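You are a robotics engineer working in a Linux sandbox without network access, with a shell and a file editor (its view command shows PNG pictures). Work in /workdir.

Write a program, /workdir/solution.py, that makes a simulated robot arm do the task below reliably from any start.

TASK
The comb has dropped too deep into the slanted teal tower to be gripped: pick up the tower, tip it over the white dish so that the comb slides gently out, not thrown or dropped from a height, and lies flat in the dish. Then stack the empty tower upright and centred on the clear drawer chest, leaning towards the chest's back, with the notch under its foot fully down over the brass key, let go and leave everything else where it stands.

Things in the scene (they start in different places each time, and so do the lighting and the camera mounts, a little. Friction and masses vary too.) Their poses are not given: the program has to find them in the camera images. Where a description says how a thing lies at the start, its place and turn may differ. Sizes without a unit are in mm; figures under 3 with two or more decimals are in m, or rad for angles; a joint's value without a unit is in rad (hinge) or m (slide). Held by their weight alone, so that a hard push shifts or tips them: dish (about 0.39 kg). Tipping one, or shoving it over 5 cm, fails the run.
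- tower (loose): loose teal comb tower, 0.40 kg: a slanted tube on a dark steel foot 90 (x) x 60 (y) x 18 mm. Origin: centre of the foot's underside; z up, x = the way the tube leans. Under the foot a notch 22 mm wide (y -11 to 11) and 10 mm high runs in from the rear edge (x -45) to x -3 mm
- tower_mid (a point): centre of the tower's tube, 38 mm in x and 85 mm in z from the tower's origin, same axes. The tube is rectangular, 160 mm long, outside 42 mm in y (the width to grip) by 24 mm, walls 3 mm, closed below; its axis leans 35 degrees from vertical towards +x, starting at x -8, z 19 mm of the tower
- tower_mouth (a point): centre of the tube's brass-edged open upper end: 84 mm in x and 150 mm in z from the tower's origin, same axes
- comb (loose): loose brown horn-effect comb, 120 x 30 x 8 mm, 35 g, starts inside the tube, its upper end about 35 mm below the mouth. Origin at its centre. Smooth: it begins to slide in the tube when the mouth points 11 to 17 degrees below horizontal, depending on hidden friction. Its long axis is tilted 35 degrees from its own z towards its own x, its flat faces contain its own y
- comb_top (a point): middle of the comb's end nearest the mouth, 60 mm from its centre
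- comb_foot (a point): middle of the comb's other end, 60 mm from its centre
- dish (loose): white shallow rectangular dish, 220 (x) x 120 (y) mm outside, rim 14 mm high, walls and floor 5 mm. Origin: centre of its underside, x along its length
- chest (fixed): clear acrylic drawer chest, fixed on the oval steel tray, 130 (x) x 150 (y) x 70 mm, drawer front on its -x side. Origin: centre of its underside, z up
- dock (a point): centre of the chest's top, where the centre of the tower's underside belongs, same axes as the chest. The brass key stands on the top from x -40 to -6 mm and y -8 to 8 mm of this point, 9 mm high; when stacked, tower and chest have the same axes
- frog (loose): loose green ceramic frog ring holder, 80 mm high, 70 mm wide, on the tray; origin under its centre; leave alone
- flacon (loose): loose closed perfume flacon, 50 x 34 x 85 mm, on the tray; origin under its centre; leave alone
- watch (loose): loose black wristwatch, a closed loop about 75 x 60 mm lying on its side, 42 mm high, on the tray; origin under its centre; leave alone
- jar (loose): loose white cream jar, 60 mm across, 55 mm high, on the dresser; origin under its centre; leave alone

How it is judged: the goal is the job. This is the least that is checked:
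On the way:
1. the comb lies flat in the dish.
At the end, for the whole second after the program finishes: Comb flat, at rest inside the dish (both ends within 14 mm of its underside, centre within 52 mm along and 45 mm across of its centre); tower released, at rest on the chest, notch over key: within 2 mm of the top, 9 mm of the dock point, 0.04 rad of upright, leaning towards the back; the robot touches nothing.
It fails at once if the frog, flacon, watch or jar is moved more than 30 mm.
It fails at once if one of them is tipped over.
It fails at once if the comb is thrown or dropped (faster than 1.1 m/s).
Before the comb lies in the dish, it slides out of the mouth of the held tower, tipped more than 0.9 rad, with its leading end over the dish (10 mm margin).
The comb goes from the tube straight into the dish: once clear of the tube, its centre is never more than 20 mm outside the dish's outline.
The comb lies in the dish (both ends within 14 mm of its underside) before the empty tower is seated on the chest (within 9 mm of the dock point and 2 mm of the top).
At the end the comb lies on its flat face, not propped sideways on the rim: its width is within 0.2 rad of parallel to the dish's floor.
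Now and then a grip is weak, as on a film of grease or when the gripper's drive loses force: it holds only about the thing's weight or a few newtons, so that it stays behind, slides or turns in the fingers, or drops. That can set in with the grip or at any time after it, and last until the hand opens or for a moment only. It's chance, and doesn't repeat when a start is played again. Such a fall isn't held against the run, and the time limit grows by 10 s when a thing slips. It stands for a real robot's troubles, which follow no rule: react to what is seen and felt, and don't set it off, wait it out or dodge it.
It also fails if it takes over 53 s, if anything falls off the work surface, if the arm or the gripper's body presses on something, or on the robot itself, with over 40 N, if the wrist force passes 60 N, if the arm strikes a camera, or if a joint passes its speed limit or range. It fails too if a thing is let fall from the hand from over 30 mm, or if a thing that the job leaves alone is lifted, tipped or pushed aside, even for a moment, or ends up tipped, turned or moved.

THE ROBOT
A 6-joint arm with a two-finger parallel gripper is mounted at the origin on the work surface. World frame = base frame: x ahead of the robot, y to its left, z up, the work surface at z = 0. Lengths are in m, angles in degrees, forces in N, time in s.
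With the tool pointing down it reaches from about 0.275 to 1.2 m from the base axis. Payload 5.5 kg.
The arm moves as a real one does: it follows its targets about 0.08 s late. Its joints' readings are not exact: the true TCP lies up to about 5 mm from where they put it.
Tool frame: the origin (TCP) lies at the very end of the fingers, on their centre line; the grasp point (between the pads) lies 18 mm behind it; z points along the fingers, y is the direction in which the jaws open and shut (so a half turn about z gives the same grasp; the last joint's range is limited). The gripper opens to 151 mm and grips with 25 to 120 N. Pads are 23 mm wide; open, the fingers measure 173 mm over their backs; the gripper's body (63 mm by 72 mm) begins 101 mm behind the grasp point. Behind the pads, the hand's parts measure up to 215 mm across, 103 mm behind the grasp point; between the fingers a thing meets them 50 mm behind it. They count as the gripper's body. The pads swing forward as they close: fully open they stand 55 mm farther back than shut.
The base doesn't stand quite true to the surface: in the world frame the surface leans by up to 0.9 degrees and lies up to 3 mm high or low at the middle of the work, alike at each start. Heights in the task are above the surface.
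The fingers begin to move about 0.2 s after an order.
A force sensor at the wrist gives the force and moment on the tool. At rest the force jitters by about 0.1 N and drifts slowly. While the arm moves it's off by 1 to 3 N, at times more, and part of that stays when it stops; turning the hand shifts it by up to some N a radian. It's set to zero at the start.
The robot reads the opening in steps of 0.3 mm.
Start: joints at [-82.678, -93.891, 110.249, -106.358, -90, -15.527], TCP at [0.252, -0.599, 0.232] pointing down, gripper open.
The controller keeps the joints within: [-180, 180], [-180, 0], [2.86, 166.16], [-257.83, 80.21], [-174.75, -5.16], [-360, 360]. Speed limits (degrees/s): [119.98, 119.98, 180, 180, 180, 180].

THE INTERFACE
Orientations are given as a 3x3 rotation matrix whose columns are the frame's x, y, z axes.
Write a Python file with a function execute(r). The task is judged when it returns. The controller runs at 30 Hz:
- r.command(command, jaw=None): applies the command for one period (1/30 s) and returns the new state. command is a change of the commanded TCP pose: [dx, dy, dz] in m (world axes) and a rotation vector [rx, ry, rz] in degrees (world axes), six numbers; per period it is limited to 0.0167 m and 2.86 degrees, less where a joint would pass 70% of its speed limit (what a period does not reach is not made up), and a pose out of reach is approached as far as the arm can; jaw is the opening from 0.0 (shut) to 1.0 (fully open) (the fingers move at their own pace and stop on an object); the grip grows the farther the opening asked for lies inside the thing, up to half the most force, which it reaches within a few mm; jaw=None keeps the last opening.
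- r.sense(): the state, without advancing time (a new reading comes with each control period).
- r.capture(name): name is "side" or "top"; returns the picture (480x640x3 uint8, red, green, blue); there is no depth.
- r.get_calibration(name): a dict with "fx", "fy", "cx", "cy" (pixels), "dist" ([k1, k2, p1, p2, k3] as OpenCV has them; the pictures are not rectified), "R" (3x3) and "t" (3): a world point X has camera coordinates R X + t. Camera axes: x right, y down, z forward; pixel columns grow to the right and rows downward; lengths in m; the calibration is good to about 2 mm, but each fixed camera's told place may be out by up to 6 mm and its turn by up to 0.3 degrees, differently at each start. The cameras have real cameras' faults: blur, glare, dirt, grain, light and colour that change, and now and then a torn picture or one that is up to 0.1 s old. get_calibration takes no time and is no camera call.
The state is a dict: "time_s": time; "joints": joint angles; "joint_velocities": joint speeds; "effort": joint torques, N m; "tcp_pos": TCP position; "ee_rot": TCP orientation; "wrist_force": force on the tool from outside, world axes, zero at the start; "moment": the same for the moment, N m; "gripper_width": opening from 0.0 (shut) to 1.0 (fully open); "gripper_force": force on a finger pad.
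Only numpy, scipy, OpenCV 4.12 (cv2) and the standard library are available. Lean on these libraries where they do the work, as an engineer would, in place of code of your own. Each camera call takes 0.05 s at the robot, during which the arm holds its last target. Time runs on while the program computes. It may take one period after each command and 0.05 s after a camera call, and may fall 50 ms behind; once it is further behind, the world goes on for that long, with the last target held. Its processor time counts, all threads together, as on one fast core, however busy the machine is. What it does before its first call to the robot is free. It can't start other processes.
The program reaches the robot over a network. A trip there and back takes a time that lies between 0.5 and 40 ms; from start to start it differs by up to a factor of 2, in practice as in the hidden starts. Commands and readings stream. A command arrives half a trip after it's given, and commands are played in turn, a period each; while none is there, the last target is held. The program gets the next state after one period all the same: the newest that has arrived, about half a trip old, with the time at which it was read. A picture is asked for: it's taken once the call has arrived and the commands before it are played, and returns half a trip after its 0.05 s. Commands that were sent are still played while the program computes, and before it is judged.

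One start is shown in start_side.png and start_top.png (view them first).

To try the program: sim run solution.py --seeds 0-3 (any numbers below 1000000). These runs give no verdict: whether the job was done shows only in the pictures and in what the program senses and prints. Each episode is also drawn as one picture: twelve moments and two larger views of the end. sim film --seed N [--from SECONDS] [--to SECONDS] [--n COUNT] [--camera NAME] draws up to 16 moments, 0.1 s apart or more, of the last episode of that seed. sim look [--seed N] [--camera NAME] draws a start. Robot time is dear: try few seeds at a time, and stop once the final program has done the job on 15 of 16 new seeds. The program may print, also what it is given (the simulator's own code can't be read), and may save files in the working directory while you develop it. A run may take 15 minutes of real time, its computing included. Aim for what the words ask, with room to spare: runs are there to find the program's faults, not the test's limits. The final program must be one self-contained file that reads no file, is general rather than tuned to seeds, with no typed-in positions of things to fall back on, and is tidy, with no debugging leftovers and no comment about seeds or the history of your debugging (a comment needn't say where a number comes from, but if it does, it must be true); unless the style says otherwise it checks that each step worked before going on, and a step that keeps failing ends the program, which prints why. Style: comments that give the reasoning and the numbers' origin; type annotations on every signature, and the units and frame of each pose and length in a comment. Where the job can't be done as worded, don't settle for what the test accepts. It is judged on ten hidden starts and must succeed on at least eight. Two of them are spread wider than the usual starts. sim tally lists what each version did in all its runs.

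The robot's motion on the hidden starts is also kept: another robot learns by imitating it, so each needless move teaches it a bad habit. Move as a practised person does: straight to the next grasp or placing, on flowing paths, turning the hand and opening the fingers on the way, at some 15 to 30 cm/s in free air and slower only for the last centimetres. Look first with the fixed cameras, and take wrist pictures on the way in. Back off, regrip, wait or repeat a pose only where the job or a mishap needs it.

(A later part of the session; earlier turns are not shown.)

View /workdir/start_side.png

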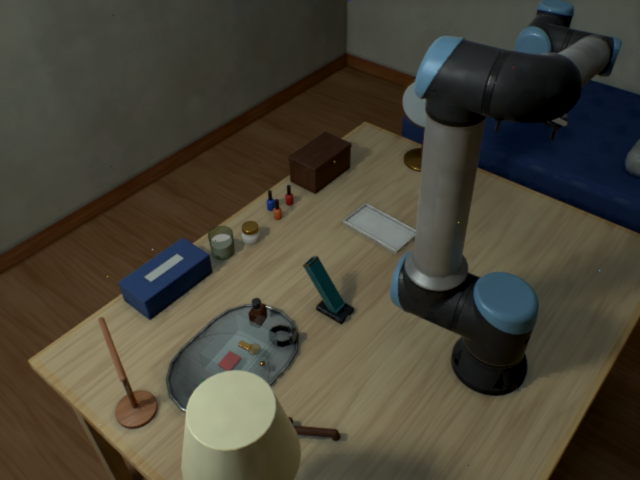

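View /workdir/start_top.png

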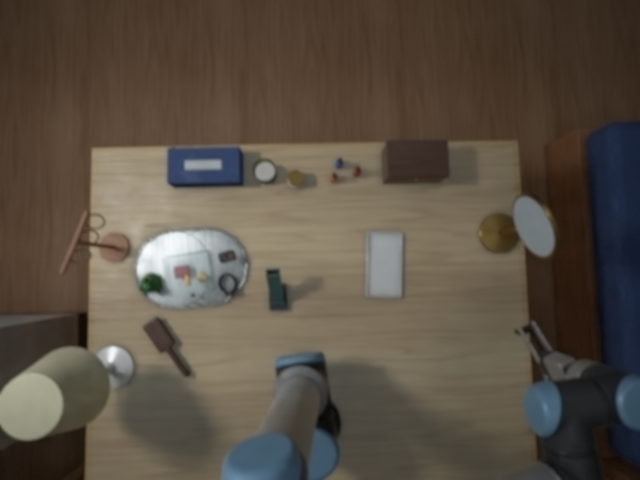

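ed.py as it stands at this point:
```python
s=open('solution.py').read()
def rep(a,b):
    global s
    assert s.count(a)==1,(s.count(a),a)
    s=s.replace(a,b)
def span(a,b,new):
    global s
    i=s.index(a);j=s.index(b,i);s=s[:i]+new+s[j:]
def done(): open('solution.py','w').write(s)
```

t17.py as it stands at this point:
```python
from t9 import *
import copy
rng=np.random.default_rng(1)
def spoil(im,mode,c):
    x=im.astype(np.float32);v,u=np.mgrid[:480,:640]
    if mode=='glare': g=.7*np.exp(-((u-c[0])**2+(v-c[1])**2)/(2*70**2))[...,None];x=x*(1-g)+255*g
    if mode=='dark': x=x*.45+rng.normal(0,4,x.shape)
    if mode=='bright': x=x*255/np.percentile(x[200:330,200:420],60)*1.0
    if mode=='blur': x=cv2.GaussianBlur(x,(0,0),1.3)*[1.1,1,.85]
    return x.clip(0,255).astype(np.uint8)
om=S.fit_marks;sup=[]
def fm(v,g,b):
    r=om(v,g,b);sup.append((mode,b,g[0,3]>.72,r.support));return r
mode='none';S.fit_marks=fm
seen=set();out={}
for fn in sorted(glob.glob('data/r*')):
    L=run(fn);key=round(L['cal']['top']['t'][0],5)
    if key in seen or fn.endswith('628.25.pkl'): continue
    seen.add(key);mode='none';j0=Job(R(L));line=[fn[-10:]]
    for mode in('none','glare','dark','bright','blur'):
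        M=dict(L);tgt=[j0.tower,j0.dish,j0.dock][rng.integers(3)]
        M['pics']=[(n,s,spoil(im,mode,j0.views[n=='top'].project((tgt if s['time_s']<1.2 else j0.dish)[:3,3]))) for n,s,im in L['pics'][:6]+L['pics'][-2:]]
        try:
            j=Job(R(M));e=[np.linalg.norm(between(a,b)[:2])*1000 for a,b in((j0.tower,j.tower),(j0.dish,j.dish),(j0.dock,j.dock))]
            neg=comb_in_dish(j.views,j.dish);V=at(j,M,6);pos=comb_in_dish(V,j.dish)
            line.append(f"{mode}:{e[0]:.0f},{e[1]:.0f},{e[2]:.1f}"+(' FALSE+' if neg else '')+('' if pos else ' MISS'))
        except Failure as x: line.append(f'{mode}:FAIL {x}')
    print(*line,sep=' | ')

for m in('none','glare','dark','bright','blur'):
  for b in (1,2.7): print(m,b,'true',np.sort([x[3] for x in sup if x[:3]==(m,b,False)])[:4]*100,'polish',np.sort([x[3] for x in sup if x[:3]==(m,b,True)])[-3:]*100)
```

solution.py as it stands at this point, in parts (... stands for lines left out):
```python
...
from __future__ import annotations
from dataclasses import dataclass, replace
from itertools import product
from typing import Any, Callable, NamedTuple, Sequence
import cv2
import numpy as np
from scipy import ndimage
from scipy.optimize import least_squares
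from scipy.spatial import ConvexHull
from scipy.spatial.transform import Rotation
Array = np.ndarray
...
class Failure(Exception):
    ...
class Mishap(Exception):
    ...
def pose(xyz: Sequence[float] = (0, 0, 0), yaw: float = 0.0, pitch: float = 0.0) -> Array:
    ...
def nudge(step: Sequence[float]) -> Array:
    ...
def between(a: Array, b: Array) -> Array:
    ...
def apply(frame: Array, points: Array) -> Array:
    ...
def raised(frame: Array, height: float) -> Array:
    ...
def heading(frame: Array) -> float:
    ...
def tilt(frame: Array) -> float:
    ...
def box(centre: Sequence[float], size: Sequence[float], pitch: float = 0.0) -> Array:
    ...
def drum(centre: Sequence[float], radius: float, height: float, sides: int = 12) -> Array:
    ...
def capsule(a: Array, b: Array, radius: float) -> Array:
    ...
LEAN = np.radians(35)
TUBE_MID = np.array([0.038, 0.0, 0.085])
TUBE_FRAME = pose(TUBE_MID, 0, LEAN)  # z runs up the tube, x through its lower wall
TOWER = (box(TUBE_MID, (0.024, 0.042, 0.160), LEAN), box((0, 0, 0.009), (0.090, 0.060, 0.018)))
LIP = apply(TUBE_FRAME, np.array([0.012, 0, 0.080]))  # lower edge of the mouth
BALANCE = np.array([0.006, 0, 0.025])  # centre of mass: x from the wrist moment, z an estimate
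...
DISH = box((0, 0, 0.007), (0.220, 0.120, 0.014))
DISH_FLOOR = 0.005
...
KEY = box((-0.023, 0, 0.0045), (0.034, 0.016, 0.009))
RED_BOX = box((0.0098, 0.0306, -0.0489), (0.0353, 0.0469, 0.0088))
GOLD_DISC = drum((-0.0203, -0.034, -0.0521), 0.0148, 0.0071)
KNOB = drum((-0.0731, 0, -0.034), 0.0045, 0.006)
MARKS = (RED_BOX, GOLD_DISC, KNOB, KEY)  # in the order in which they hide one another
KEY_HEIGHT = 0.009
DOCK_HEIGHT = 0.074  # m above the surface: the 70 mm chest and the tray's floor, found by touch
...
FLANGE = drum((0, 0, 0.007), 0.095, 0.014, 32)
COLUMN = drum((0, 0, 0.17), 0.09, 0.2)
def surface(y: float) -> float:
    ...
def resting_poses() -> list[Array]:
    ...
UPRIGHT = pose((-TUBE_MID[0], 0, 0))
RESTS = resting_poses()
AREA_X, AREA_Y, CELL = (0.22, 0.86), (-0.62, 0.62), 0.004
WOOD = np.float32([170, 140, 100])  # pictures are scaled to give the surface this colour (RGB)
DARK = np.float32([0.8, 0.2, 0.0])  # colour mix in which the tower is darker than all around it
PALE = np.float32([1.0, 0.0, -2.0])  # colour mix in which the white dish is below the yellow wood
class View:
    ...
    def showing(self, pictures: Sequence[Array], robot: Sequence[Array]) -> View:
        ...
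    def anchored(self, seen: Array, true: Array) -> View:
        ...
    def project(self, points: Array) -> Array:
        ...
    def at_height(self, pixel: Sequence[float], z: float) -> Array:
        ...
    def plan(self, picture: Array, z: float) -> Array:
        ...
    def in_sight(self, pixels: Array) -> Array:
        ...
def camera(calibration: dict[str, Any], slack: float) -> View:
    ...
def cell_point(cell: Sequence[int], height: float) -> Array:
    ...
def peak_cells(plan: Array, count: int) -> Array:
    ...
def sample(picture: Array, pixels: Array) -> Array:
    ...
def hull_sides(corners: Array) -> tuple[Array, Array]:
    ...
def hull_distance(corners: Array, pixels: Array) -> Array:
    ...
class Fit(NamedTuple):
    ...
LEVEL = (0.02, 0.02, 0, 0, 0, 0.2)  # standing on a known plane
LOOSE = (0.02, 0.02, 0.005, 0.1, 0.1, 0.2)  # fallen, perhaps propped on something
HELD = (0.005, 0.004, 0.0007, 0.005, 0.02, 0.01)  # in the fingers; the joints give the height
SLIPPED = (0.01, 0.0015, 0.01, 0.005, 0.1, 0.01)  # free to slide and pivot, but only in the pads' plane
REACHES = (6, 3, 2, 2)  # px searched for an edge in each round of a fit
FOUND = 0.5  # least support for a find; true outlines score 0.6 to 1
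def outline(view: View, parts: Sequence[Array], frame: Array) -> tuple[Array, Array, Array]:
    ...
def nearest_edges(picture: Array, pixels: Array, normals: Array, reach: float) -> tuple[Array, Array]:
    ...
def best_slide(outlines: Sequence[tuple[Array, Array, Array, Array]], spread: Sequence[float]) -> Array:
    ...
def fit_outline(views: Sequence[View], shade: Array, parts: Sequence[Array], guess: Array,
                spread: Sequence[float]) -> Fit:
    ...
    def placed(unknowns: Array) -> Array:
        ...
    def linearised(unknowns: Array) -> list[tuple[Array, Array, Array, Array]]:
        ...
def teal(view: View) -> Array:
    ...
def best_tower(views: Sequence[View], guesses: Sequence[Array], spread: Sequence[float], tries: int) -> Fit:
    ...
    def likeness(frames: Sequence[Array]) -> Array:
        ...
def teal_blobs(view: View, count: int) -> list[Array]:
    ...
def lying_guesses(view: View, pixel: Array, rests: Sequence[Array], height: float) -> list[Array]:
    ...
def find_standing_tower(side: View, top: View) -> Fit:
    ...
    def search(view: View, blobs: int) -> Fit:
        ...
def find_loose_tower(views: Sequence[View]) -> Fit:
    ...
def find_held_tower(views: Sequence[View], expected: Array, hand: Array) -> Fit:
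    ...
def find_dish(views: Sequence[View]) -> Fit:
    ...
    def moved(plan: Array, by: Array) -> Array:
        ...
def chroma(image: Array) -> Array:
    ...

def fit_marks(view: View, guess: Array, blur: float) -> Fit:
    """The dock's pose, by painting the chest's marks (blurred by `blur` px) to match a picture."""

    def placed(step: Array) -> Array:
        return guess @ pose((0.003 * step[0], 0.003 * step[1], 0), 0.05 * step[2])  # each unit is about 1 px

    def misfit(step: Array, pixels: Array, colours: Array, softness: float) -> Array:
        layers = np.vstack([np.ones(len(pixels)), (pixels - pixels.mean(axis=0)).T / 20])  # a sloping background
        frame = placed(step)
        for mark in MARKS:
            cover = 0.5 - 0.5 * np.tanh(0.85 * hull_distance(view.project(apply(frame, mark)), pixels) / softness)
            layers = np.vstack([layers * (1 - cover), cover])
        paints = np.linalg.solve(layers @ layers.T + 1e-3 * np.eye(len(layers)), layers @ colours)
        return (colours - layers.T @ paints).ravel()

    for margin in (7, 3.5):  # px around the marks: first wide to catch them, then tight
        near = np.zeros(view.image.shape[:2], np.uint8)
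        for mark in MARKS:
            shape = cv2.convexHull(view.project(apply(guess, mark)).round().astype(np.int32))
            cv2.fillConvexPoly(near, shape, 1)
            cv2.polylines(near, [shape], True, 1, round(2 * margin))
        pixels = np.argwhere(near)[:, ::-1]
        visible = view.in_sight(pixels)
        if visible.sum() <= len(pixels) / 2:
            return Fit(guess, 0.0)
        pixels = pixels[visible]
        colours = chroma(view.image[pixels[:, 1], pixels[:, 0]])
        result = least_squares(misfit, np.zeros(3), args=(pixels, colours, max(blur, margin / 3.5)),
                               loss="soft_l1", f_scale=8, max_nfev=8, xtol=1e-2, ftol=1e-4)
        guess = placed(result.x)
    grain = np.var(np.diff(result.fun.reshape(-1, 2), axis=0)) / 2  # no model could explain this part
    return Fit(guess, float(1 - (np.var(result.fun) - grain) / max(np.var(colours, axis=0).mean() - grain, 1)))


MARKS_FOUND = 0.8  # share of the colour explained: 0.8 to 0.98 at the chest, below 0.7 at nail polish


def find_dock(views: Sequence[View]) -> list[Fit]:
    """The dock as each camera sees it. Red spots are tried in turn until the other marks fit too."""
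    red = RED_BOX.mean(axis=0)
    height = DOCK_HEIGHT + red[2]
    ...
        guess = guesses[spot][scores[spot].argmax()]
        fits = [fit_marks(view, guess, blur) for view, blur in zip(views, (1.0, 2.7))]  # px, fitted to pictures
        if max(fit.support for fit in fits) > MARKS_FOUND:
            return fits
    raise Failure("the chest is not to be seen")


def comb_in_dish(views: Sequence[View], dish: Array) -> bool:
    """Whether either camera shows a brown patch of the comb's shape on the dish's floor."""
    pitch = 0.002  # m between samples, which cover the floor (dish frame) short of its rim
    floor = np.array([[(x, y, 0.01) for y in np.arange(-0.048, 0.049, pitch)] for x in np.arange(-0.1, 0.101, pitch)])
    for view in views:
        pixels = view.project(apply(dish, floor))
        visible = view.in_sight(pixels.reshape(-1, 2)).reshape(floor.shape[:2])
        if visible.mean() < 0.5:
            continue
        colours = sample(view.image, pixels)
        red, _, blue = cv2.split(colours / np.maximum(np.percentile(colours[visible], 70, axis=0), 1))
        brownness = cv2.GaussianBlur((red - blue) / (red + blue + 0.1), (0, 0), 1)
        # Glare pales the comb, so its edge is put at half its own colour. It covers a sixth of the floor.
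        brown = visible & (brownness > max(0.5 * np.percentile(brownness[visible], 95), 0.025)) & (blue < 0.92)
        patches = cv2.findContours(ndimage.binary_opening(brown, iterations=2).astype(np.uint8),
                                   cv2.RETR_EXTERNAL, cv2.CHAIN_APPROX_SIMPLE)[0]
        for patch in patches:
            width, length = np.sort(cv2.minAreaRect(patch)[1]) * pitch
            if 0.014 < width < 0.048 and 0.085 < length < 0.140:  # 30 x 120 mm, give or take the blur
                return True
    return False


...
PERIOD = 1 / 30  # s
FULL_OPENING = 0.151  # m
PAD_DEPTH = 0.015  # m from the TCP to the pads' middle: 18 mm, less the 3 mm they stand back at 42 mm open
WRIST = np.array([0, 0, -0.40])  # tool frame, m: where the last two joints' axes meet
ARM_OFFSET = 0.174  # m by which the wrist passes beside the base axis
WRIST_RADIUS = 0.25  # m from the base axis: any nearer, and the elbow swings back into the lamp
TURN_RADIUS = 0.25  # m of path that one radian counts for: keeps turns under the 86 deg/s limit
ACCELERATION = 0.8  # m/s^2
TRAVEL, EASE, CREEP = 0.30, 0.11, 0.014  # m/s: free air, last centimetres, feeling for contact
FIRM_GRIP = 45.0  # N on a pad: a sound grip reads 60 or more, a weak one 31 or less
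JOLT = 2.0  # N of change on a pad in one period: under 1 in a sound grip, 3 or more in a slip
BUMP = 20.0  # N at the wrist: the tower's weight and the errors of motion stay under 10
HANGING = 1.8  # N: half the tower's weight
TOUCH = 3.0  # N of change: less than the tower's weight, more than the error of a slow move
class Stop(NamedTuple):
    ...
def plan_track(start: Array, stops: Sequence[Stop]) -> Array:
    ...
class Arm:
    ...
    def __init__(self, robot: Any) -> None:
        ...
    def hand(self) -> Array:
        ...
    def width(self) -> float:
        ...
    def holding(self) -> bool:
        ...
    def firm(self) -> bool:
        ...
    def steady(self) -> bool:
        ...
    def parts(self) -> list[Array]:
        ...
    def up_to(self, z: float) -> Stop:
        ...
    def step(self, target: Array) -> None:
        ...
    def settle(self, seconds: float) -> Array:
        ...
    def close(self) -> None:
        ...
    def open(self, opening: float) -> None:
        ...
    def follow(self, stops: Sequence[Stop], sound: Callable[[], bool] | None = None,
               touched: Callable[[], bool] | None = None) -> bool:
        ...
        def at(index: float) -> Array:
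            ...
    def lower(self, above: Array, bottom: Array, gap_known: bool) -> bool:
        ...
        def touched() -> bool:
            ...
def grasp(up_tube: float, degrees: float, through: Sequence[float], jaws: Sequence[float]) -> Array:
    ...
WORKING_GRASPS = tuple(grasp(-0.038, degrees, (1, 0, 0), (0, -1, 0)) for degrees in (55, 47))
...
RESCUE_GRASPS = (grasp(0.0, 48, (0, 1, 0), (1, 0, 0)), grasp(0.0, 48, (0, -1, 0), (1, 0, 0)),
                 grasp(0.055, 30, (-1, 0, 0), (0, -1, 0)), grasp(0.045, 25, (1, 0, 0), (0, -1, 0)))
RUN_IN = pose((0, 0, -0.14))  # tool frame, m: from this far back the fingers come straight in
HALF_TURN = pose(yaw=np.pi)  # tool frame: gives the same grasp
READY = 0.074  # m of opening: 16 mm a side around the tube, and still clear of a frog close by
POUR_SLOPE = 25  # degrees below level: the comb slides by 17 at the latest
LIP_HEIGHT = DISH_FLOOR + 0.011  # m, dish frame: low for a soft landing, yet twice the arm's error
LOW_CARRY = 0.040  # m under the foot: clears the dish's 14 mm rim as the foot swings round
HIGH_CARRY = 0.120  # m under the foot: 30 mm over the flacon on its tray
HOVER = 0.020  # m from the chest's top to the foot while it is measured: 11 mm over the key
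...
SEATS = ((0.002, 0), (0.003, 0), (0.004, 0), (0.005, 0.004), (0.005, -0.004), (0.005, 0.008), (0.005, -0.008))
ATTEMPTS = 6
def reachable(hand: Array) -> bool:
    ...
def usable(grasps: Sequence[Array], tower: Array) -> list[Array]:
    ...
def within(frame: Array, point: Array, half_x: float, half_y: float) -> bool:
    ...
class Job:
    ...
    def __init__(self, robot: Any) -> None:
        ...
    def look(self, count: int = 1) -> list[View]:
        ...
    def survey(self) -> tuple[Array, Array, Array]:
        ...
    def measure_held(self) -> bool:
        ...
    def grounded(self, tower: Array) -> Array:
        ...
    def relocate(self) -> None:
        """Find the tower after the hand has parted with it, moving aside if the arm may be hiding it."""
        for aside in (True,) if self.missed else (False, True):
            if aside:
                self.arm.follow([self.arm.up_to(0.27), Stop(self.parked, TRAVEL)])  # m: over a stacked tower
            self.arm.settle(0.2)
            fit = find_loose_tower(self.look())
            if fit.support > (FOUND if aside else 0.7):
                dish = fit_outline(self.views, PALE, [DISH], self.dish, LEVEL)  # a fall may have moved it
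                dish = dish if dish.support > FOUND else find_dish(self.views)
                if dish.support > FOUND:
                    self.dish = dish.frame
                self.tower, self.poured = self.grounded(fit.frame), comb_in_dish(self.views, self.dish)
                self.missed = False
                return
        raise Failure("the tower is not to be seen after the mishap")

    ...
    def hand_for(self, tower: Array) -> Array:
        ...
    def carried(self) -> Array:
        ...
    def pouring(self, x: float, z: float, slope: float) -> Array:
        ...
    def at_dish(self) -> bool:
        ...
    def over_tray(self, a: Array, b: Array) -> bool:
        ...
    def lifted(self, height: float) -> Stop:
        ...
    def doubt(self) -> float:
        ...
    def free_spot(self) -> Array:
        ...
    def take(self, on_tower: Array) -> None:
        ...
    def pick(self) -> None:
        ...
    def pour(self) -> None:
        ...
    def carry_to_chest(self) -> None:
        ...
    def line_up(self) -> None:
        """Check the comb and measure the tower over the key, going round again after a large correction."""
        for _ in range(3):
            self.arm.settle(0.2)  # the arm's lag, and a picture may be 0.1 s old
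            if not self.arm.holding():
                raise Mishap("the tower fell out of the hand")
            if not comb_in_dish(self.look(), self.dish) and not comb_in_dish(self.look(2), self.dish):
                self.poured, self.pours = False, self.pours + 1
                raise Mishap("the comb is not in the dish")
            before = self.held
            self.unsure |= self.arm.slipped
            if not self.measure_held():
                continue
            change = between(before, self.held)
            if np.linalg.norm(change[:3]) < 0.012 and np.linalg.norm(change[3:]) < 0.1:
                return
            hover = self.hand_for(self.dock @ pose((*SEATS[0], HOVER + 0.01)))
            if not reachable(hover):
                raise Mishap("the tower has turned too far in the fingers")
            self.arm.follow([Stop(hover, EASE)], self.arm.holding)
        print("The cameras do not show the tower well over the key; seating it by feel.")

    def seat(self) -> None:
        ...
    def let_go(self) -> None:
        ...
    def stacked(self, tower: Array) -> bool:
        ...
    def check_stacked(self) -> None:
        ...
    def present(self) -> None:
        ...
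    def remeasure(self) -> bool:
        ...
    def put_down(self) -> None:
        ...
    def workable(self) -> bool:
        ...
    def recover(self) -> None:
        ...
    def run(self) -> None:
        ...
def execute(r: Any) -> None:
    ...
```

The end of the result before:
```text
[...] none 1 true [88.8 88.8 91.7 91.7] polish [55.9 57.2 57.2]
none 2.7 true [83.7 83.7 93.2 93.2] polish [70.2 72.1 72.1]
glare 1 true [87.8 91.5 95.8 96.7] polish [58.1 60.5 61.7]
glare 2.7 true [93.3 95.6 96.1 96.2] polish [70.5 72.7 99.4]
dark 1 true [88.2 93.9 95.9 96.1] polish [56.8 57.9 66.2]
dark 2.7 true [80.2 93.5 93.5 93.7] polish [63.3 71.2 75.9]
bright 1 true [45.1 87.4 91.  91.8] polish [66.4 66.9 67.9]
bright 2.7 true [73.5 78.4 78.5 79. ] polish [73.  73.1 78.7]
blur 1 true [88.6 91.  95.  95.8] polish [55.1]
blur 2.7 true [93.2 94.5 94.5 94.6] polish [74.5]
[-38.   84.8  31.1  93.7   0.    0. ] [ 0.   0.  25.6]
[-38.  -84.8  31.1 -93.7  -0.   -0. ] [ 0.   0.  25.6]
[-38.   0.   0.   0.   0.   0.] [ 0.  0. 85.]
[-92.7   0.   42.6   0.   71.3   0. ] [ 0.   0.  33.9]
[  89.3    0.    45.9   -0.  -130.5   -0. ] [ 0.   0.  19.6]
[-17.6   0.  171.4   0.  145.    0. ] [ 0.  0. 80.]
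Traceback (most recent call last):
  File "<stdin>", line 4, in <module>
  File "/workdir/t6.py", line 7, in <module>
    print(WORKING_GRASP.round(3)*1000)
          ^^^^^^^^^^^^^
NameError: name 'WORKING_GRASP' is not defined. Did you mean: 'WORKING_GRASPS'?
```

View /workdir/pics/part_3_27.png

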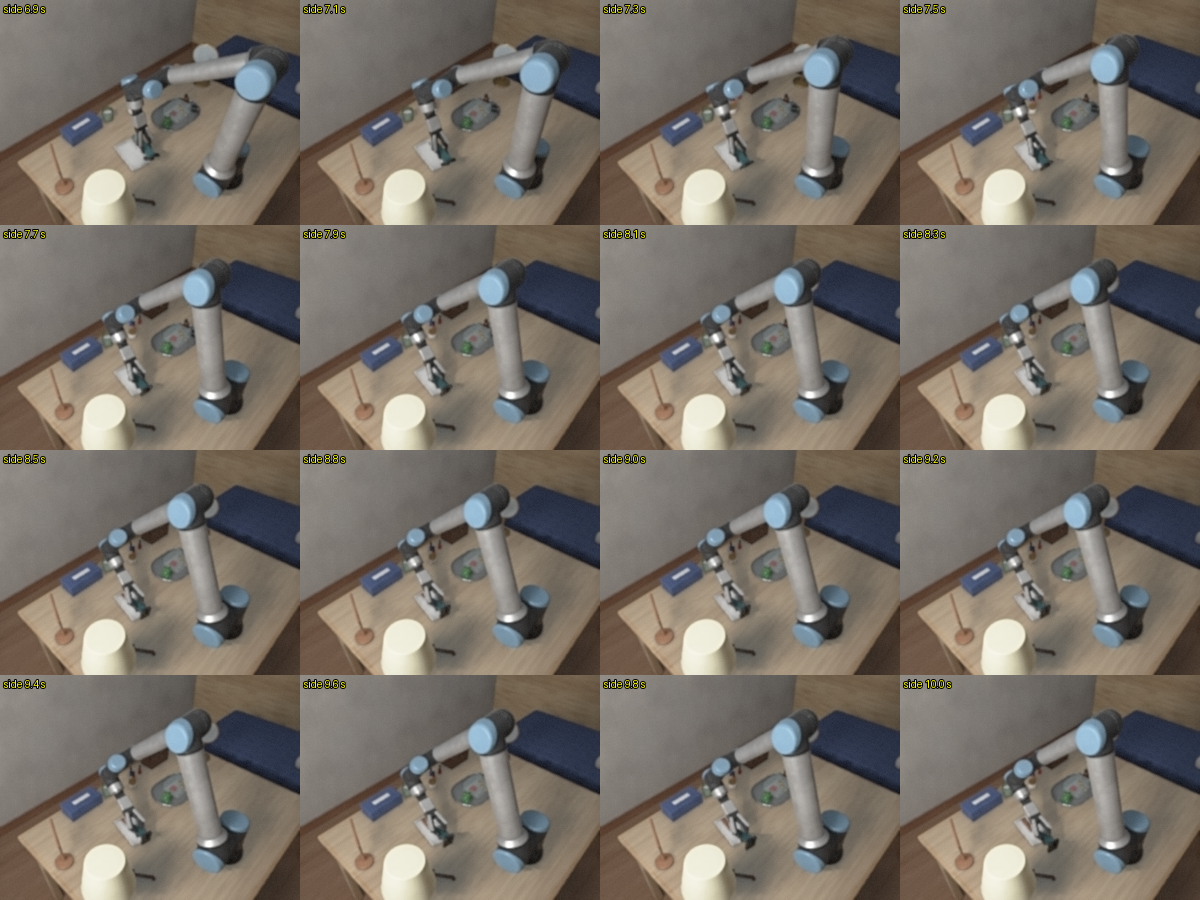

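```bash
cd /workdir; python3 - <<'E'
from ed import *
span("    def misfit(step","    for margin in",'''    def painted(step: Array, pixels: Array, colours: Array, softness: float) -> tuple[Array, Array]:
        """What the best painting leaves unexplained, and its colours: background, two slopes, the marks."""
        layers = np.vstack([np.ones(len(pixels)), (pixels - pixels.mean(axis=0)).T / 20])
        frame = placed(step)
        for mark in MARKS:
            cover = 0.5 - 0.5 * np.tanh(0.85 * hull_distance(view.project(apply(frame, mark)), pixels) / softness)
            layers = np.vstack([layers * (1 - cover), cover])
        paints = np.linalg.solve(layers @ layers.T + 1e-3 * np.eye(len(layers)), layers @ colours)
        return colours - layers.T @ paints, paints

    def misfit(step: Array, pixels: Array, colours: Array, softness: float) -> Array:
        return painted(step, pixels, colours, softness)[0].ravel()

''')
span("    grain = np.var(","MARKS_FOUND =",'''    left, (ground, _, _, red, disc, _, key) = painted(np.zeros(3), pixels, colours, blur)
    if red[0] < ground[0] + 5 or min(disc[1], key[1]) < ground[1] + 2:  # not red and gold: some other thing
        return Fit(guess, 0.0)
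    grain = np.var(np.diff(left, axis=0)) / 2  # no model could explain this part
    return Fit(guess, float(1 - (np.var(left) - grain) / max(np.var(colours, axis=0).mean() - grain, 1)))


''')
rep("0.8 to 0.98 at the chest, below 0.7 at nail polish","mostly over 0.9 at the chest, about 0.7 at nail polish")
rep("0.014 < width < 0.048","0.020 < width < 0.048")
done()
s=open('t17.py').read()
s=s.replace("('none','glare','dark','bright','blur')","('none','glareside','glaretop','dark','bright','blur')").replace("spoil(im,mode,","spoil(im,mode.replace(n,''),")
open('t17.py','w').write(s)
E
python3 t17.py | grep "FA\|MISS\|true\|:[5-9],\|[0-9][0-9],"
```

```text
  File "/workdir/t17.py", line 4
    def spoil(im,mode.replace(n,''),c):
                     ^
SyntaxError: invalid syntax
```

```bash
cd /workdir; sed -i "s/def spoil(im,mode.replace(n,''),c)/def spoil(im,mode,c)/" t17.py; python3 t17.py | grep "FA\|MISS\|true\|:[5-9],\|[0-9][0-9],"
```

```text
376.72.pkl | none:0,0,0.0 | glareside:0,1,0.1 | glaretop:0,0,0.0 | dark:0,1,0.3 | bright:FAIL the dish is not to be seen | blur:2,2,0.8
413.79.pkl | none:0,0,0.0 | glareside:0,0,0.2 | glaretop:0,0,0.0 MISS | dark:0,1,0.2 | bright:0,1,1.0 | blur:0,2,0.6
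418.28.pkl | none:0,0,0.0 | glareside:FAIL the tower is not to be seen | glaretop:0,0,0.0 MISS | dark:0,1,0.4 | bright:1,1,1.0 | blur:0,1,0.7
219.31.pkl | none:0,0,0.0 | glareside:1,0,0.2 | glaretop:0,0,0.0 | dark:11,6,0.6 | bright:2,1,1.3 | blur:3,2,0.7
607.94.pkl | none:0,0,0.0 | glareside:0,0,0.3 | glaretop:0,0,0.0 | dark:0,0,0.1 FALSE+ | bright:0,1,0.3 | blur:0,1,0.6
610.67.pkl | none:0,0,0.0 | glareside:0,0,0.2 | glaretop:0,0,0.0 | dark:0,3,0.2 | bright:FAIL the dish is not to be seen | blur:1,6,0.8
875.04.pkl | none:0,0,0.0 | glareside:0,0,0.2 | glaretop:0,0,0.0 MISS | dark:0,1,0.1 | bright:0,1,0.5 FALSE+ | blur:0,1,0.5
440.59.pkl | none:0,0,0.0 | glareside:0,1,0.3 | glaretop:0,0,0.0 MISS | dark:0,1,0.1 | bright:0,2,0.3 | blur:1,2,0.7
none 1 true [88.8 88.8 91.7 91.7] polish [0. 0. 0.]
none 2.7 true [83.7 83.7 93.2 93.2] polish [0. 0. 0.]
glareside 1 true [87.7 92.9 94.8 95.3] polish []
glareside 2.7 true [93.2 94.3 94.5 94.7] polish []
glaretop 1 true [88.8 91.7 95.6 95.9] polish [0. 0. 0.]
glaretop 2.7 true [ 0.  92.8 93.7 94. ] polish [0. 0. 0.]
dark 1 true [86.1 92.1 95.8 95.9] polish []
dark 2.7 true [80.  93.2 93.8 94.6] polish []
bright 1 true [ 0.  87.4 91.  91.8] polish [58.7 60.  64.4]
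bright 2.7 true [ 0.  73.5 78.5 79. ] polish [ 0.   0.  70.9]
blur 1 true [88.6 91.  95.  95.8] polish [0.]
blur 2.7 true [93.2 94.5 94.5 94.6] polish [0.]
```

```bash
cd /workdir; python3 - <<'E'
from ed import *
rep('''def comb_in_dish(views: Sequence[View], dish: Array) -> bool:
    """Whether either camera shows a brown patch of the comb's shape on the dish's floor."""
''','''def comb_in_dish(views: Sequence[View], dish: Array, expected: bool) -> bool:
    """Whether either camera shows a brown patch of the comb's shape on the dish's floor.

    Where it is `expected` after a full pour, a patch paled by glare will do.
    """
    faintest = 0.012 if expected else 0.04  # the comb measures 0.15 or more in a clear picture
''')
rep('''        # Glare pales the comb, so its edge is put at half its own colour. It covers a sixth of the floor.
        brown = visible & (brownness > max(0.5 * np.percentile(brownness[visible], 95), 0.025)) & (blue < 0.92)
''','''        # The comb covers a sixth of the floor; its edge is where half of its own colour is left.
        brown = visible & (brownness > max(0.5 * np.percentile(brownness[visible], 95), faintest)) & (blue < 0.96)
''')
rep("comb_in_dish(self.views, self.dish)","comb_in_dish(self.views, self.dish, False)")
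rep("if not comb_in_dish(self.look(), self.dish) and not comb_in_dish(self.look(2), self.dish):","if not any(comb_in_dish(self.look(count), self.dish, True) for count in (1, 3)):")
done()
E
sed -i 's/comb_in_dish(j.views,j.dish)/comb_in_dish(j.views,j.dish,False)/; s/comb_in_dish(V,j.dish)/comb_in_dish(V,j.dish,True)/' t17.py;  python3 t17.py | grep "FA\|MISS"; sed -n '/^# -* the arm/,$p' solution.py; awk 'length>120' solution.py; wc -l solution.py
```

```text
376.72.pkl | none:0,0,0.0 | glareside:0,1,0.1 | glaretop:0,0,0.0 | dark:0,1,0.3 | bright:FAIL the dish is not to be seen | blur:2,2,0.8
418.28.pkl | none:0,0,0.0 | glareside:FAIL the tower is not to be seen | glaretop:0,0,0.0 | dark:0,1,0.4 | bright:1,1,1.0 | blur:0,1,0.7
610.67.pkl | none:0,0,0.0 | glareside:0,0,0.2 | glaretop:0,0,0.0 | dark:0,3,0.2 | bright:FAIL the dish is not to be seen | blur:1,6,0.8
# ---------------------------------------------------------------------------- the arm

PERIOD = 1 / 30  # s
FULL_OPENING = 0.151  # m
PAD_DEPTH = 0.015  # m from the TCP to the pads' middle: 18 mm, less the 3 mm they stand back at 42 mm open
WRIST = np.array([0, 0, -0.40])  # tool frame, m: where the last two joints' axes meet
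ARM_OFFSET = 0.174  # m by which the wrist passes beside the base axis
WRIST_RADIUS = 0.25  # m from the base axis: any nearer, and the elbow swings back into the lamp
TURN_RADIUS = 0.25  # m of path that one radian counts for: keeps turns under the 86 deg/s limit
ACCELERATION = 0.8  # m/s^2
TRAVEL, EASE, CREEP = 0.30, 0.11, 0.014  # m/s: free air, last centimetres, feeling for contact
FIRM_GRIP = 45.0  # N on a pad: a sound grip reads 60 or more, a weak one 31 or less
JOLT = 2.0  # N of change on a pad in one period: under 1 in a sound grip, 3 or more in a slip
BUMP = 20.0  # N at the wrist: the tower's weight and the errors of motion stay under 10
HANGING = 1.8  # N: half the tower's weight
TOUCH = 3.0  # N of change: less than the tower's weight, more than the error of a slow move


class Stop(NamedTuple):
    """A point on a path."""

    hand: Array  # world pose of the TCP, m
    speed: float  # m/s on the way there
    rounding: float = 0.0  # m before and after it over which the corner is cut


def plan_track(start: Array, stops: Sequence[Stop]) -> Array:
    """A flowing path, one row per period: world position (m) and the turn from `start` (rad, its axes)."""
    knots = np.array([np.r_[hand[:3, 3], TURN_RADIUS * between(start, hand)[3:]]
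                      for hand in [start] + [stop.hand for stop in stops]])
    legs = np.diff(knots, axis=0)
    lengths = np.linalg.norm(legs, axis=1) + 1e-9
    pieces, limits, here = [], [], knots[0]
    share = np.linspace(0, 1, 30, endpoint=False)[:, None]
    for i, stop in enumerate(stops):
        cut = min(stop.rounding, lengths[i] / 2, lengths[i + 1] / 2) if i + 1 < len(stops) else 0
        entry = knots[i + 1] - legs[i] * cut / lengths[i]
        pieces.append(here + share * (entry - here))
        limits.append(np.full(len(share), stop.speed))
        here = entry
        if cut:  # a quadratic Bezier curve around the corner
            here = knots[i + 1] + legs[i + 1] * cut / lengths[i + 1]
            pieces.append((1 - share) ** 2 * entry + 2 * share * (1 - share) * knots[i + 1] + share ** 2 * here)
            limits.append(np.linspace(stop.speed, stops[i + 1].speed, len(share)))
    path, squares = np.vstack(pieces + [here]), np.concatenate(limits + [[0]]) ** 2
    # Where the straight way takes the wrist too near the base, it is bowed outwards.
    wrists = path[:, :3] + Rotation.from_rotvec(path[:, 3:] / TURN_RADIUS).apply(WRIST) @ start[:3, :3].T
    radii = np.hypot(wrists[:, 0], wrists[:, 1])
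    bow = wrists[:, :2] * (np.maximum(min(WRIST_RADIUS, radii[0], radii[-1]) / radii, 1) - 1)[:, None]
    path[:, :2] += bow
    wrists[:, :2] += bow
    # Near the base, a small move of the wrist swings the big joints fast. The controller drops
    # whatever passes 1.47 rad/s, so the wrist's speed is held to 1.15 rad/s times its lever.
    gaps = np.linalg.norm(np.diff(path, axis=0), axis=1)
    levers = np.sqrt(np.maximum(np.sum(wrists[1:, :2] ** 2, axis=1) - ARM_OFFSET ** 2, 0.01))
    allowed = 1.15 * levers * (gaps + 1e-9) / (np.linalg.norm(np.diff(wrists, axis=0), axis=1) + 1e-9)
    squares = np.r_[0, np.minimum(squares[1:], allowed ** 2)]
    gain = 2 * ACCELERATION * np.r_[0, np.cumsum(gaps)]  # v^2 changes by at most 2 a s
    speeds = np.sqrt(np.min(squares + np.abs(gain[:, None] - gain), axis=1))
    times = np.r_[0, np.cumsum(2 * gaps / (speeds[1:] + speeds[:-1] + 1e-9))]
    ticks = np.arange(-1, times[-1] / PERIOD + 3) * PERIOD
    track = np.array([np.interp(ticks, times, column) for column in path.T]).T
    track[:, 3:] /= TURN_RADIUS
    return ndimage.uniform_filter1d(track, 5, axis=0, mode="nearest")  # takes the jerk out


class Arm:
    """Moves the hand and reports what it feels."""

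    def __init__(self, robot: Any) -> None:
        self.robot = robot
        self.state = robot.sense()
        self.target = self.hand()  # world pose last commanded, m
        self.opening = FULL_OPENING  # m asked of the jaws
        self.previous = self.state  # the reading one period earlier
        self.slipped = False  # set by any sign of a slip, until the job has dealt with it

    def hand(self) -> Array:
        """World pose (m) of the TCP as the joints read it."""
        out = pose(self.state["tcp_pos"])
        out[:3, :3] = self.state["ee_rot"]
        return out

    def width(self) -> float:
        """The gap (m) between the pads."""
        return self.state["gripper_width"] * FULL_OPENING

    def holding(self) -> bool:
        """Whether the closed jaws stand on something: the tube is at least 24 mm thick."""
        return self.opening == 0 and self.width() > 0.018

    def firm(self) -> bool:
        """Whether the grip has its full strength."""
        return self.holding() and self.state["gripper_force"] > FIRM_GRIP

    def steady(self) -> bool:
        """Whether the grip has held without a sign of slipping."""
        return self.firm() and not self.slipped

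    def parts(self) -> list[Array]:
        """Convex shapes (world, m) around the arm and hand. The links are those of a UR10e."""
        base, lift, bend = np.radians(self.state["joints"][:3])
        out, left, up = pose(yaw=base)[:3, :3].T
        shoulder = 0.181 * up
        elbow = shoulder + 0.613 * (np.cos(lift) * out - np.sin(lift) * up)
        wrist = elbow + 0.572 * (np.cos(lift + bend) * out - np.sin(lift + bend) * up)
        hand, spread = self.hand(), self.width()
        body, pivot = apply(hand, np.array([(0, 0, -0.16), WRIST]))
        return [capsule(shoulder, shoulder + 0.19 * left, 0.09),
                capsule(shoulder + 0.176 * left, elbow + 0.176 * left, 0.065),
                capsule(elbow, elbow + 0.19 * left, 0.08),
                capsule(elbow + 0.039 * left, wrist + 0.039 * left, 0.05),
                capsule(wrist + 0.02 * left, wrist + ARM_OFFSET * left, 0.055),
                capsule(wrist + ARM_OFFSET * left, pivot, 0.06),
                capsule(pivot, body, 0.052),
                apply(hand, box((0, 0, -0.025), (0.026, spread + 0.034, 0.054))),
                apply(hand, box((0, 0, -0.085), (0.045, spread + 0.084, 0.080)))]

    def up_to(self, z: float) -> Stop:
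        """A stop straight above the hand, at world height z (m) or more."""
        return Stop(raised(self.target, max(z - self.target[2, 3], 0.0)), 0.2, 0.04)

    def step(self, target: Array) -> None:
        """Command a world pose (m) for one period."""
        turn = Rotation.from_matrix(target[:3, :3] @ self.target[:3, :3].T).as_rotvec(degrees=True)
        self.previous = self.state
        self.state = self.robot.command(np.r_[target[:3, 3] - self.target[:3, 3], turn], self.opening / FULL_OPENING)
        self.target = target
        # Even the briefest slip makes the pad's force jump.
        self.slipped |= not self.firm() or abs(self.state["gripper_force"] - self.previous["gripper_force"]) > JOLT

    def settle(self, seconds: float) -> Array:
        """Stand still; returns the wrist force (world, N) at the end."""
        forces = []
        for _ in range(round(seconds / PERIOD)):
            self.step(self.target)
            forces.append(self.state["wrist_force"])
        # What the controller could not reach is not made up, so take up any gap that is left.
        gap = between(self.target, self.hand())
        if np.linalg.norm(gap[:3]) > 0.005 or np.linalg.norm(gap[3:]) > 0.02:
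            self.target = self.hand()
        return np.mean(forces[-3:], axis=0)

    def close(self) -> None:
        """Close the jaws until they have stopped."""
        self.opening = 0.0
        widths = []
        for _ in range(45):  # 1.5 s: a full stroke takes 1.2
            self.step(self.target)
            widths.append(self.width())
            if len(widths) > 10 and widths[-4] - widths[-1] < 0.001:  # they start only after 0.2 s
                return

    def open(self, opening: float) -> None:
        """Open the jaws to `opening` (m), waiting only until the pads are well off the tube."""
        self.opening = opening
        for _ in range(30):
            self.step(self.target)
            if self.width() > opening - 0.02:
                return
        raise Failure("the jaws do not open")

    def follow(self, stops: Sequence[Stop], sound: Callable[[], bool] | None = None,
               touched: Callable[[], bool] | None = None) -> bool:
        """Run through the stops. Returns whether `touched` ended the move early.

        A bump, or a grip that is no longer `sound`, raises a Mishap once the arm stands.
        """
        start = self.target
        track = plan_track(start, stops)
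        limit = max(BUMP, np.linalg.norm(self.state["wrist_force"]) + 8)  # N: a move may ease a load it finds

        def at(index: float) -> Array:
            row = [np.interp(index, np.arange(len(track)), column) for column in track.T]
            out = start @ nudge((0, 0, 0, *row[3:]))
            out[:3, 3] = row[:3]
            return out

        for i in range(len(track)):
            self.step(at(i))
            if touched and touched():
                self.step(at(i - 3))  # the arm runs that late: go back to where it touched
                return True
            if np.linalg.norm(self.state["wrist_force"]) > limit:
                for back in range(1, 9):
                    self.step(at(i - back))
                raise Mishap("the hand or the tower bumped into something")
            if sound and not sound():
                for ahead in np.cumsum(np.linspace(1, 0, 7)[1:]):  # a sudden stop would fling the tower
                    self.step(at(i + ahead))
                raise Mishap("the grip gave way")
        return False

    def lower(self, above: Array, bottom: Array, gap_known: bool) -> bool:
        """Move the TCP by way of one world pose (m) down to another; True if the tower touches first."""
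        hanging = self.state["wrist_force"][2]

        def touched() -> bool:
            return min(self.state["wrist_force"][2], self.previous["wrist_force"][2]) - hanging > TOUCH

        return self.follow([Stop(above, 0.05 if gap_known else CREEP, 0.002), Stop(bottom, CREEP)], touched=touched)


# ---------------------------------------------------------------------------- the job

def grasp(up_tube: float, degrees: float, through: Sequence[float], jaws: Sequence[float]) -> Array:
    """TCP pose in the tower frame (m) with the pads on the tube, `up_tube` (m) from its middle.

    The fingers point down the tube, turned by `degrees` towards the direction `through`; the
    jaws close along `jaws`. Both directions are in the tube's frame.
    """
    z = np.sin(np.radians(degrees)) * np.array(through) - (0, 0, np.cos(np.radians(degrees)))
    out = pose((0, 0, up_tube))
    out[:3, :3] = np.c_[np.cross(jaws, z), jaws, z]
    return TUBE_FRAME @ out @ pose((0, 0, PAD_DEPTH))


# The working grasp is low on the tube, near the centre of mass, the fingertips 14 mm over the
# foot. At 55 degrees to the tube the hand leans 20 back at the start and is 30 above level when
# pouring. The steeper second grasp keeps the wrist off the base when the tower stands near it.
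WORKING_GRASPS = tuple(grasp(-0.038, degrees, (1, 0, 0), (0, -1, 0)) for degrees in (55, 47))
# These serve only to stand a fallen tower up: from either side, off its back, from by the base.
RESCUE_GRASPS = (grasp(0.0, 48, (0, 1, 0), (1, 0, 0)), grasp(0.0, 48, (0, -1, 0), (1, 0, 0)),
                 grasp(0.055, 30, (-1, 0, 0), (0, -1, 0)), grasp(0.045, 25, (1, 0, 0), (0, -1, 0)))
RUN_IN = pose((0, 0, -0.14))  # tool frame, m: from this far back the fingers come straight in
HALF_TURN = pose(yaw=np.pi)  # tool frame: gives the same grasp
READY = 0.074  # m of opening: 16 mm a side around the tube, and still clear of a frog close by

POUR_SLOPE = 25  # degrees below level: the comb slides by 17 at the latest
LIP_HEIGHT = DISH_FLOOR + 0.011  # m, dish frame: low for a soft landing, yet twice the arm's error
LOW_CARRY = 0.040  # m under the foot: clears the dish's 14 mm rim as the foot swings round
HIGH_CARRY = 0.120  # m under the foot: 30 mm over the flacon on its tray
HOVER = 0.020  # m from the chest's top to the foot while it is measured: 11 mm over the key
# Dock frame x and y (m) at which to try the notch. It is open to the rear, so there is room
# forward but only 3 mm backward; the sideways steps are less than its 6 mm of play.
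SEATS = ((0.002, 0), (0.003, 0), (0.004, 0), (0.005, 0.004), (0.005, -0.004), (0.005, 0.008), (0.005, -0.008))
ATTEMPTS = 6


def reachable(hand: Array) -> bool:
    """Whether the TCP can take a world pose (m) with the wrist off the table and off the base."""
    return hand[2, 2] < -np.cos(np.radians(73)) and np.hypot(*apply(hand, WRIST)[:2]) > WRIST_RADIUS


def usable(grasps: Sequence[Array], tower: Array) -> list[Array]:
    """Those grasps (tower frame, m) that the arm can run in on with the tower at a world pose (m)."""
    return [on_tower for on_tower in grasps if reachable(tower @ on_tower) and reachable(tower @ on_tower @ RUN_IN)]


def within(frame: Array, point: Array, half_x: float, half_y: float) -> bool:
    """Whether a world point (m) is over a rectangle (half sizes, m) centred on a pose."""
    x, y, _ = apply(np.linalg.inv(frame), point)
    return abs(x) < half_x and abs(y) < half_y


class Job:
    """The steps of the task and what is known between them."""

    def __init__(self, robot: Any) -> None:
        self.robot = robot
        self.arm = Arm(robot)
        self.parked = self.arm.target  # world pose (m) of the TCP with the whole scene in view
        # The top camera starts with 4 px of slack: its mounting error at the surface.
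        self.views = [camera(robot.get_calibration("side"), 0.0), camera(robot.get_calibration("top"), 4.0)]
        self.tower, self.dish, self.dock = self.survey()  # world poses, m
        self.home = self.tower  # world pose (m) of a place known to be free
        self.held: Array | None = None  # the tower's pose in the tool frame (m) while it is gripped
        self.unsure = False  # whether it has slipped since `held` was last measured
        self.missed = False  # whether the last grasp found nothing where the tower was seen
        self.poured = False  # whether the comb is taken to be out
< truncated lines 274-371 >
...rn self.hand_for(self.dish @ pose((x, 0, z), 0, np.radians(90 + slope) - LEAN) @ pose(-LIP))

    def at_dish(self) -> bool:
        """Whether the held tower is tipped along the dish with its lip low over it."""
        tower = self.carried()
        lip = apply(tower, LIP)
        along = tower[:3, 1] @ self.dish[:3, 1] > np.cos(np.radians(30))
        return along and tilt(tower) > np.radians(60) and lip[2] < 0.07 and within(self.dish, lip, 0.11, 0.06)

    def over_tray(self, a: Array, b: Array) -> bool:
        """Whether the foot passes over the things on the tray between two world poses (m)."""
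        # They stand within 80 and 150 mm of the dock; the foot adds its own half size.
        return any(within(self.dock, p, 0.135, 0.19) for p in np.linspace(a[:3, 3], b[:3, 3], 20))

    def lifted(self, height: float) -> Stop:
        """A stop straight above, with the tower's lowest corner at least `height` (m) over the surface."""
        tower = self.carried()
        gap = apply(tower, np.vstack(TOWER))[:, 2].min() - surface(tower[1, 3])
        return Stop(raised(self.arm.target, max(height + self.doubt() - gap, 0.0)), 0.18, 0.03)

    def doubt(self) -> float:
        """Extra height (m) to keep while the tower may hang lower than was last measured."""
        return 0.03 if self.unsure else 0.0

    def free_spot(self) -> Array:
        """World pose (m) for standing the tower: the first free place on the way to where it stood."""
        for x, y, _ in np.linspace(self.carried()[:3, 3], self.home[:3, 3], 20):
            spot = pose((x, y, surface(y)), heading(self.home))
            # The dish's and the tray's half sizes plus room for the foot and the fingers.
            taken = within(self.dish, spot[:3, 3], 0.18, 0.13) or within(self.dock, spot[:3, 3], 0.20, 0.27)
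            if not taken and usable(WORKING_GRASPS[:1], spot):
                return spot
        return self.home

    # -- steps

    def take(self, on_tower: Array) -> None:
        """Grip the tower with the TCP at a pose in its frame (m), and check the grip."""
        arm = self.arm
        twins = [self.tower @ on_tower, self.tower @ on_tower @ HALF_TURN]
        hand = twins[np.argmin([np.linalg.norm(between(arm.target, twin)[3:]) for twin in twins])]
        back = hand @ RUN_IN
        back[2, 3] = max(back[2, 3], 0.16)  # m: the fingers pass well over the things on the tray
        stops = [Stop(back, TRAVEL, 0.08), Stop(hand @ pose((0, 0, -0.03)), 0.2, 0.01), Stop(hand, EASE)]
        offset = between(hand, arm.target)
        if np.hypot(*offset[:2]) < 0.03 and np.linalg.norm(offset[3:]) < 0.3:  # already in line
            stops = stops[1:]
        else:  # come round over the tower's top
            stops.insert(0, arm.up_to(apply(self.tower, TOWER[0])[:, 2].max() + 0.03))
        arm.opening, self.missed = READY, True
        arm.follow(stops)
        for _ in range(2):
            arm.close()
            if arm.firm():
                # The jaws have centred the tube, so this picture ties the cameras to the pads' plane.
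                fit = fit_outline(self.look(), DARK, TOWER, self.tower, HELD)
                self.held = np.linalg.inv(arm.hand()) @ (fit.frame if fit.support > FOUND else self.tower)
                self.unsure = self.missed = arm.slipped = False
                return
            if not arm.holding():
                break
            print("The grip is weak; gripping again.")
            arm.open(READY)
        raise Mishap("the fingers did not get a firm hold")

    def pick(self) -> None:
        """Take the tower in the working grasp, standing it up first if it has fallen out of reach."""
        if not usable(WORKING_GRASPS, self.tower):
            rescues = usable(RESCUE_GRASPS, self.tower)
            if not rescues:
                raise Failure("the tower lies where the hand cannot take it")
            self.take(rescues[np.argmin([(self.tower @ on_tower)[2, 2] for on_tower in rescues])])  # the steepest
            self.put_down()
            self.relocate()
            if not usable(WORKING_GRASPS, self.tower):
                raise Mishap("the tower did not stay standing")
        self.take(usable(WORKING_GRASPS, self.tower)[0])
        fallen = np.linalg.norm(between(self.home, self.tower)[3:]) > np.radians(45)
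        if fallen and not self.at_dish():  # right it on the spot, so that the comb stays in
            height = HIGH_CARRY if self.over_tray(self.tower, self.tower) else LOW_CARRY
            level = pose((*self.tower[:2, 3], surface(self.tower[1, 3]) + height), heading(self.home))
            self.arm.follow([self.lifted(height - 0.02), Stop(self.hand_for(level), TRAVEL)], self.arm.steady)

    def pour(self) -> None:
        """Bring the mouth to the dish's middle and tip it until the comb has slid onto the floor."""
        if self.pours == 3:
            raise Failure("the comb does not come out into the dish")
        slope = POUR_SLOPE + 7 * self.pours  # steeper if it stuck before
        # The tube arrives level, where the comb cannot slide yet. Its foot hangs 54 mm lower than
        # the mouth then, so the lip comes down only as the tipping lifts the foot.
        # From 10 degrees on it tips at about 12 degrees a second, so that the comb gathers little speed.
        stops = [Stop(self.pouring(0, 0.080, -2), TRAVEL, 0.04), Stop(self.pouring(0, 0.035, 10), 0.14, 0.01),
                 Stop(self.pouring(0, LIP_HEIGHT, 17), 0.055, 0.005), Stop(self.pouring(0, LIP_HEIGHT, slope), 0.06)]
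        if self.at_dish():
            stops = stops[2 if tilt(self.carried()) < np.radians(72) else 3:]
        elif self.over_tray(self.carried(), self.dish):
            stops = [self.lifted(HIGH_CARRY), Stop(raised(stops[0].hand, 0.1), TRAVEL, 0.04)] + stops
        else:
            stops = [self.lifted(LOW_CARRY + 0.01)] + stops
        self.arm.follow(stops, self.arm.steady)
        self.arm.settle(0.3)  # the time the comb takes to run out
        self.poured = True

    def carry_to_chest(self) -> None:
        """Draw the tube back off the comb, right the tower and bring it just over the key."""
        stops = []
        if self.at_dish():  # backing off low lets the comb's tail down onto the floor
            stops = [Stop(self.pouring(-0.085, LIP_HEIGHT + 0.002, POUR_SLOPE), EASE, 0.01),
                     Stop(self.pouring(-0.085, 0.10 + self.doubt(), 15), 0.25, 0.05)]
        elif not within(self.dock, self.carried()[:3, 3], 0.02, 0.02):
            stops = [self.lifted(HIGH_CARRY if self.over_tray(self.carried(), self.carried()) else LOW_CARRY)]
        seat = self.dock @ pose((*SEATS[0], 0))
        high = self.hand_for(raised(seat, HIGH_CARRY - DOCK_HEIGHT + self.doubt()))
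        way = (stops[-1].hand if stops else self.arm.target)[:3, 3] - high[:3, 3]
        distance = np.hypot(way[0], way[1])
        if distance > 0.02:  # upright and at full height 0.25 m before the dock, where the tray begins
            before = pose((*way[:2] * min(0.25 / distance, 0.7), 0)) @ high
            stops += [Stop(before, TRAVEL, 0.08), Stop(high, TRAVEL, 0.025)]
        stops.append(Stop(self.hand_for(raised(seat, HOVER + self.doubt())), 0.15))
        self.arm.follow(stops, self.arm.steady if self.arm.firm() else self.arm.holding)

    def line_up(self) -> None:
        """Check the comb and measure the tower over the key, going round again after a large correction."""
        for _ in range(3):
            self.arm.settle(0.2)  # the arm's lag, and a picture may be 0.1 s old
            if not self.arm.holding():
                raise Mishap("the tower fell out of the hand")
            if not any(comb_in_dish(self.look(count), self.dish, True) for count in (1, 3)):
                self.poured, self.pours = False, self.pours + 1
                raise Mishap("the comb is not in the dish")
            before = self.held
            self.unsure |= self.arm.slipped
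            if not self.measure_held():
                continue
            change = between(before, self.held)
            if np.linalg.norm(change[:3]) < 0.012 and np.linalg.norm(change[3:]) < 0.1:
                return
            hover = self.hand_for(self.dock @ pose((*SEATS[0], HOVER + 0.01)))
            if not reachable(hover):
                raise Mishap("the tower has turned too far in the fingers")
            self.arm.follow([Stop(hover, EASE)], self.arm.holding)
        print("The cameras do not show the tower well over the key; seating it by feel.")

    def seat(self) -> None:
        """Lower the tower until it stands on the chest's top and not on the key."""
        arm = self.arm
        for x, y in SEATS:
            above, bottom = (self.hand_for(self.dock @ pose((x, y, z))) for z in (KEY_HEIGHT + 0.004, -0.010))
            arm.slipped = False
            if not arm.lower(above, bottom, not self.unsure) or not arm.holding():
                raise Mishap("the tower did not come to rest on the chest")
            if arm.slipped:  # the hand's height says nothing now; the pictures after letting go will tell
                return
            # The top reads 0 and the key 9 mm. The limit is nearer the top, because a foot that
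            # misses the notch after a slip has mostly been measured too low.
            height = between(self.dock, arm.hand() @ self.held)[2]
            if height < 0.0035:
                return
            print("The foot stands on the key; shifting it.")
            arm.settle(0.2)
            # With the height known from the touch, the pictures give the rest.
            on_key = raised(arm.hand() @ self.held, KEY_HEIGHT - height)
            fit = fit_outline(self.look(), DARK, TOWER, on_key, HELD)
            self.held = np.linalg.inv(arm.hand()) @ (fit.frame if fit.support > FOUND else on_key)
            arm.follow([Stop(raised(arm.target, 0.004), 0.05)])
        raise Failure("the notch does not find the key")

    def let_go(self) -> None:
        """Open the jaws and draw the fingers back along their own line."""
        self.held = None
        self.arm.open(READY)
        self.arm.follow([Stop(self.arm.target @ pose((0, 0, -0.10)), 0.22)])

    def stacked(self, tower: Array) -> bool:
        """Whether a world pose (m) of the tower is seated. Resting on the key tilts it by 0.1 rad."""
        error = between(self.dock, tower)
        return np.hypot(*error[:2]) < 0.008 and abs(error[2]) < 0.006 and tilt(tower) < 0.06 and abs(error[5]) < 0.2

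    def check_stacked(self) -> None:
        """Make sure from the pictures that the released tower is seated."""
        for _ in range(2):
            self.arm.settle(0.1)
            fit = fit_outline(self.look(), DARK, TOWER, self.dock, (0.005, 0.005, 0.001, 0.05, 0.05, 0.05))
            if fit.support > FOUND and self.stacked(fit.frame):
                return
        raise Mishap("the tower does not stand right on the chest")

    def present(self) -> None:
        """Hold the tower upright over a free part of the surface and measure it there."""
        spot = self.free_spot()
        height = HIGH_CARRY if self.over_tray(self.carried(), spot) else LOW_CARRY
        above = self.hand_for(raised(spot, height + self.doubt()))
        if not reachable(above):
            raise Failure("the tower has turned too far in the fingers to be stood up")
        self.arm.follow([self.lifted(height), Stop(above, 0.25)], self.arm.holding)
        self.remeasure()

    def remeasure(self) -> bool:
        """Stand still and find how the tower has come to sit in the fingers."""
        self.arm.settle(0.2)
        self.unsure, self.arm.slipped = True, False
        self.look()
        return self.measure_held()

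    def put_down(self) -> None:
        """Stand the held tower on a free part of the surface and let go."""
        gap = between(self.free_spot(), self.carried())
        if np.hypot(*gap[:2]) > 0.02 or tilt(self.carried()) > 0.5:
            self.present()
        x, y, z = self.carried()[:3, 3]
        spot = pose((x, y, surface(y)), heading(self.carried()))
        above = raised(spot, min(0.015, z - surface(y)))
        # Should it touch nothing, the tower has stayed behind, and opening is right all the same.
        self.arm.lower(self.hand_for(above), self.hand_for(raised(spot, -0.015)), not self.unsure)
        self.let_go()

    def workable(self) -> bool:
        """Whether the tower sits in the fingers well enough to finish the job."""
        pads = apply(np.linalg.inv(self.held @ TUBE_FRAME), np.array([0, 0, -PAD_DEPTH]))  # tube frame, m
        hands = [self.hand_for(self.dock)] + ([] if self.poured else [self.pouring(0, LIP_HEIGHT, POUR_SLOPE)])
        jaws_across = abs(self.held[1, 1]) > 0.9
        return jaws_across and abs(pads[0]) < 0.016 and pads[2] < 0 and all(reachable(hand) for hand in hands)

    def recover(self) -> None:
        """After a mishap, get back to a state from which the steps can go on."""
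        arm = self.arm
        load = -arm.settle(0.1)[2]  # N
        # A tower that no longer hangs on the wrist rests on something, and would be dragged.
        if self.held is not None and arm.holding() and load > HANGING:
            seen = self.remeasure()
            if not seen and not self.poured and not self.at_dish():
                self.present()  # the way to the dish is too low to take blind
            if arm.firm() and self.workable():
                return
            if self.poured and self.over_tray(self.carried(), self.carried()) and reachable(self.hand_for(self.dock)):
                return  # over the tray, the chest is the nearest place to put it
            self.put_down()
        elif arm.opening == 0 or arm.target[2, 3] < 0.1:
            self.let_go()
        self.relocate()

    def run(self) -> None:
        """Do the job, taking it up again after each mishap."""
        for attempt in range(ATTEMPTS):
            try:
                if attempt:
                    self.recover()
                if self.held is None:
                    if self.poured and self.stacked(self.tower):
                        return
                    self.pick()
                if not self.poured:
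                    self.pour()
                self.carry_to_chest()
                self.line_up()
                self.seat()
                self.let_go()
                self.check_stacked()
                return
            except Mishap as mishap:
                print(f"Mishap at {self.arm.state['time_s']:.1f} s: {mishap}.")
        raise Failure(f"{ATTEMPTS} attempts went wrong")


def execute(r: Any) -> None:
    """Entry point."""
    try:
        Job(r).run()
        print("Done: the comb lies in the dish and the tower is seated on the chest.")
    except Failure as failure:
        print(f"Stopped: {failure}.")
        return fit_outline(self.views, DARK, TOWER, raised(tower, floor - lowest[2]), (0.01, 0.01, 0, 0.02, 0.02, 0.05)).frame
1228 solution.py
```

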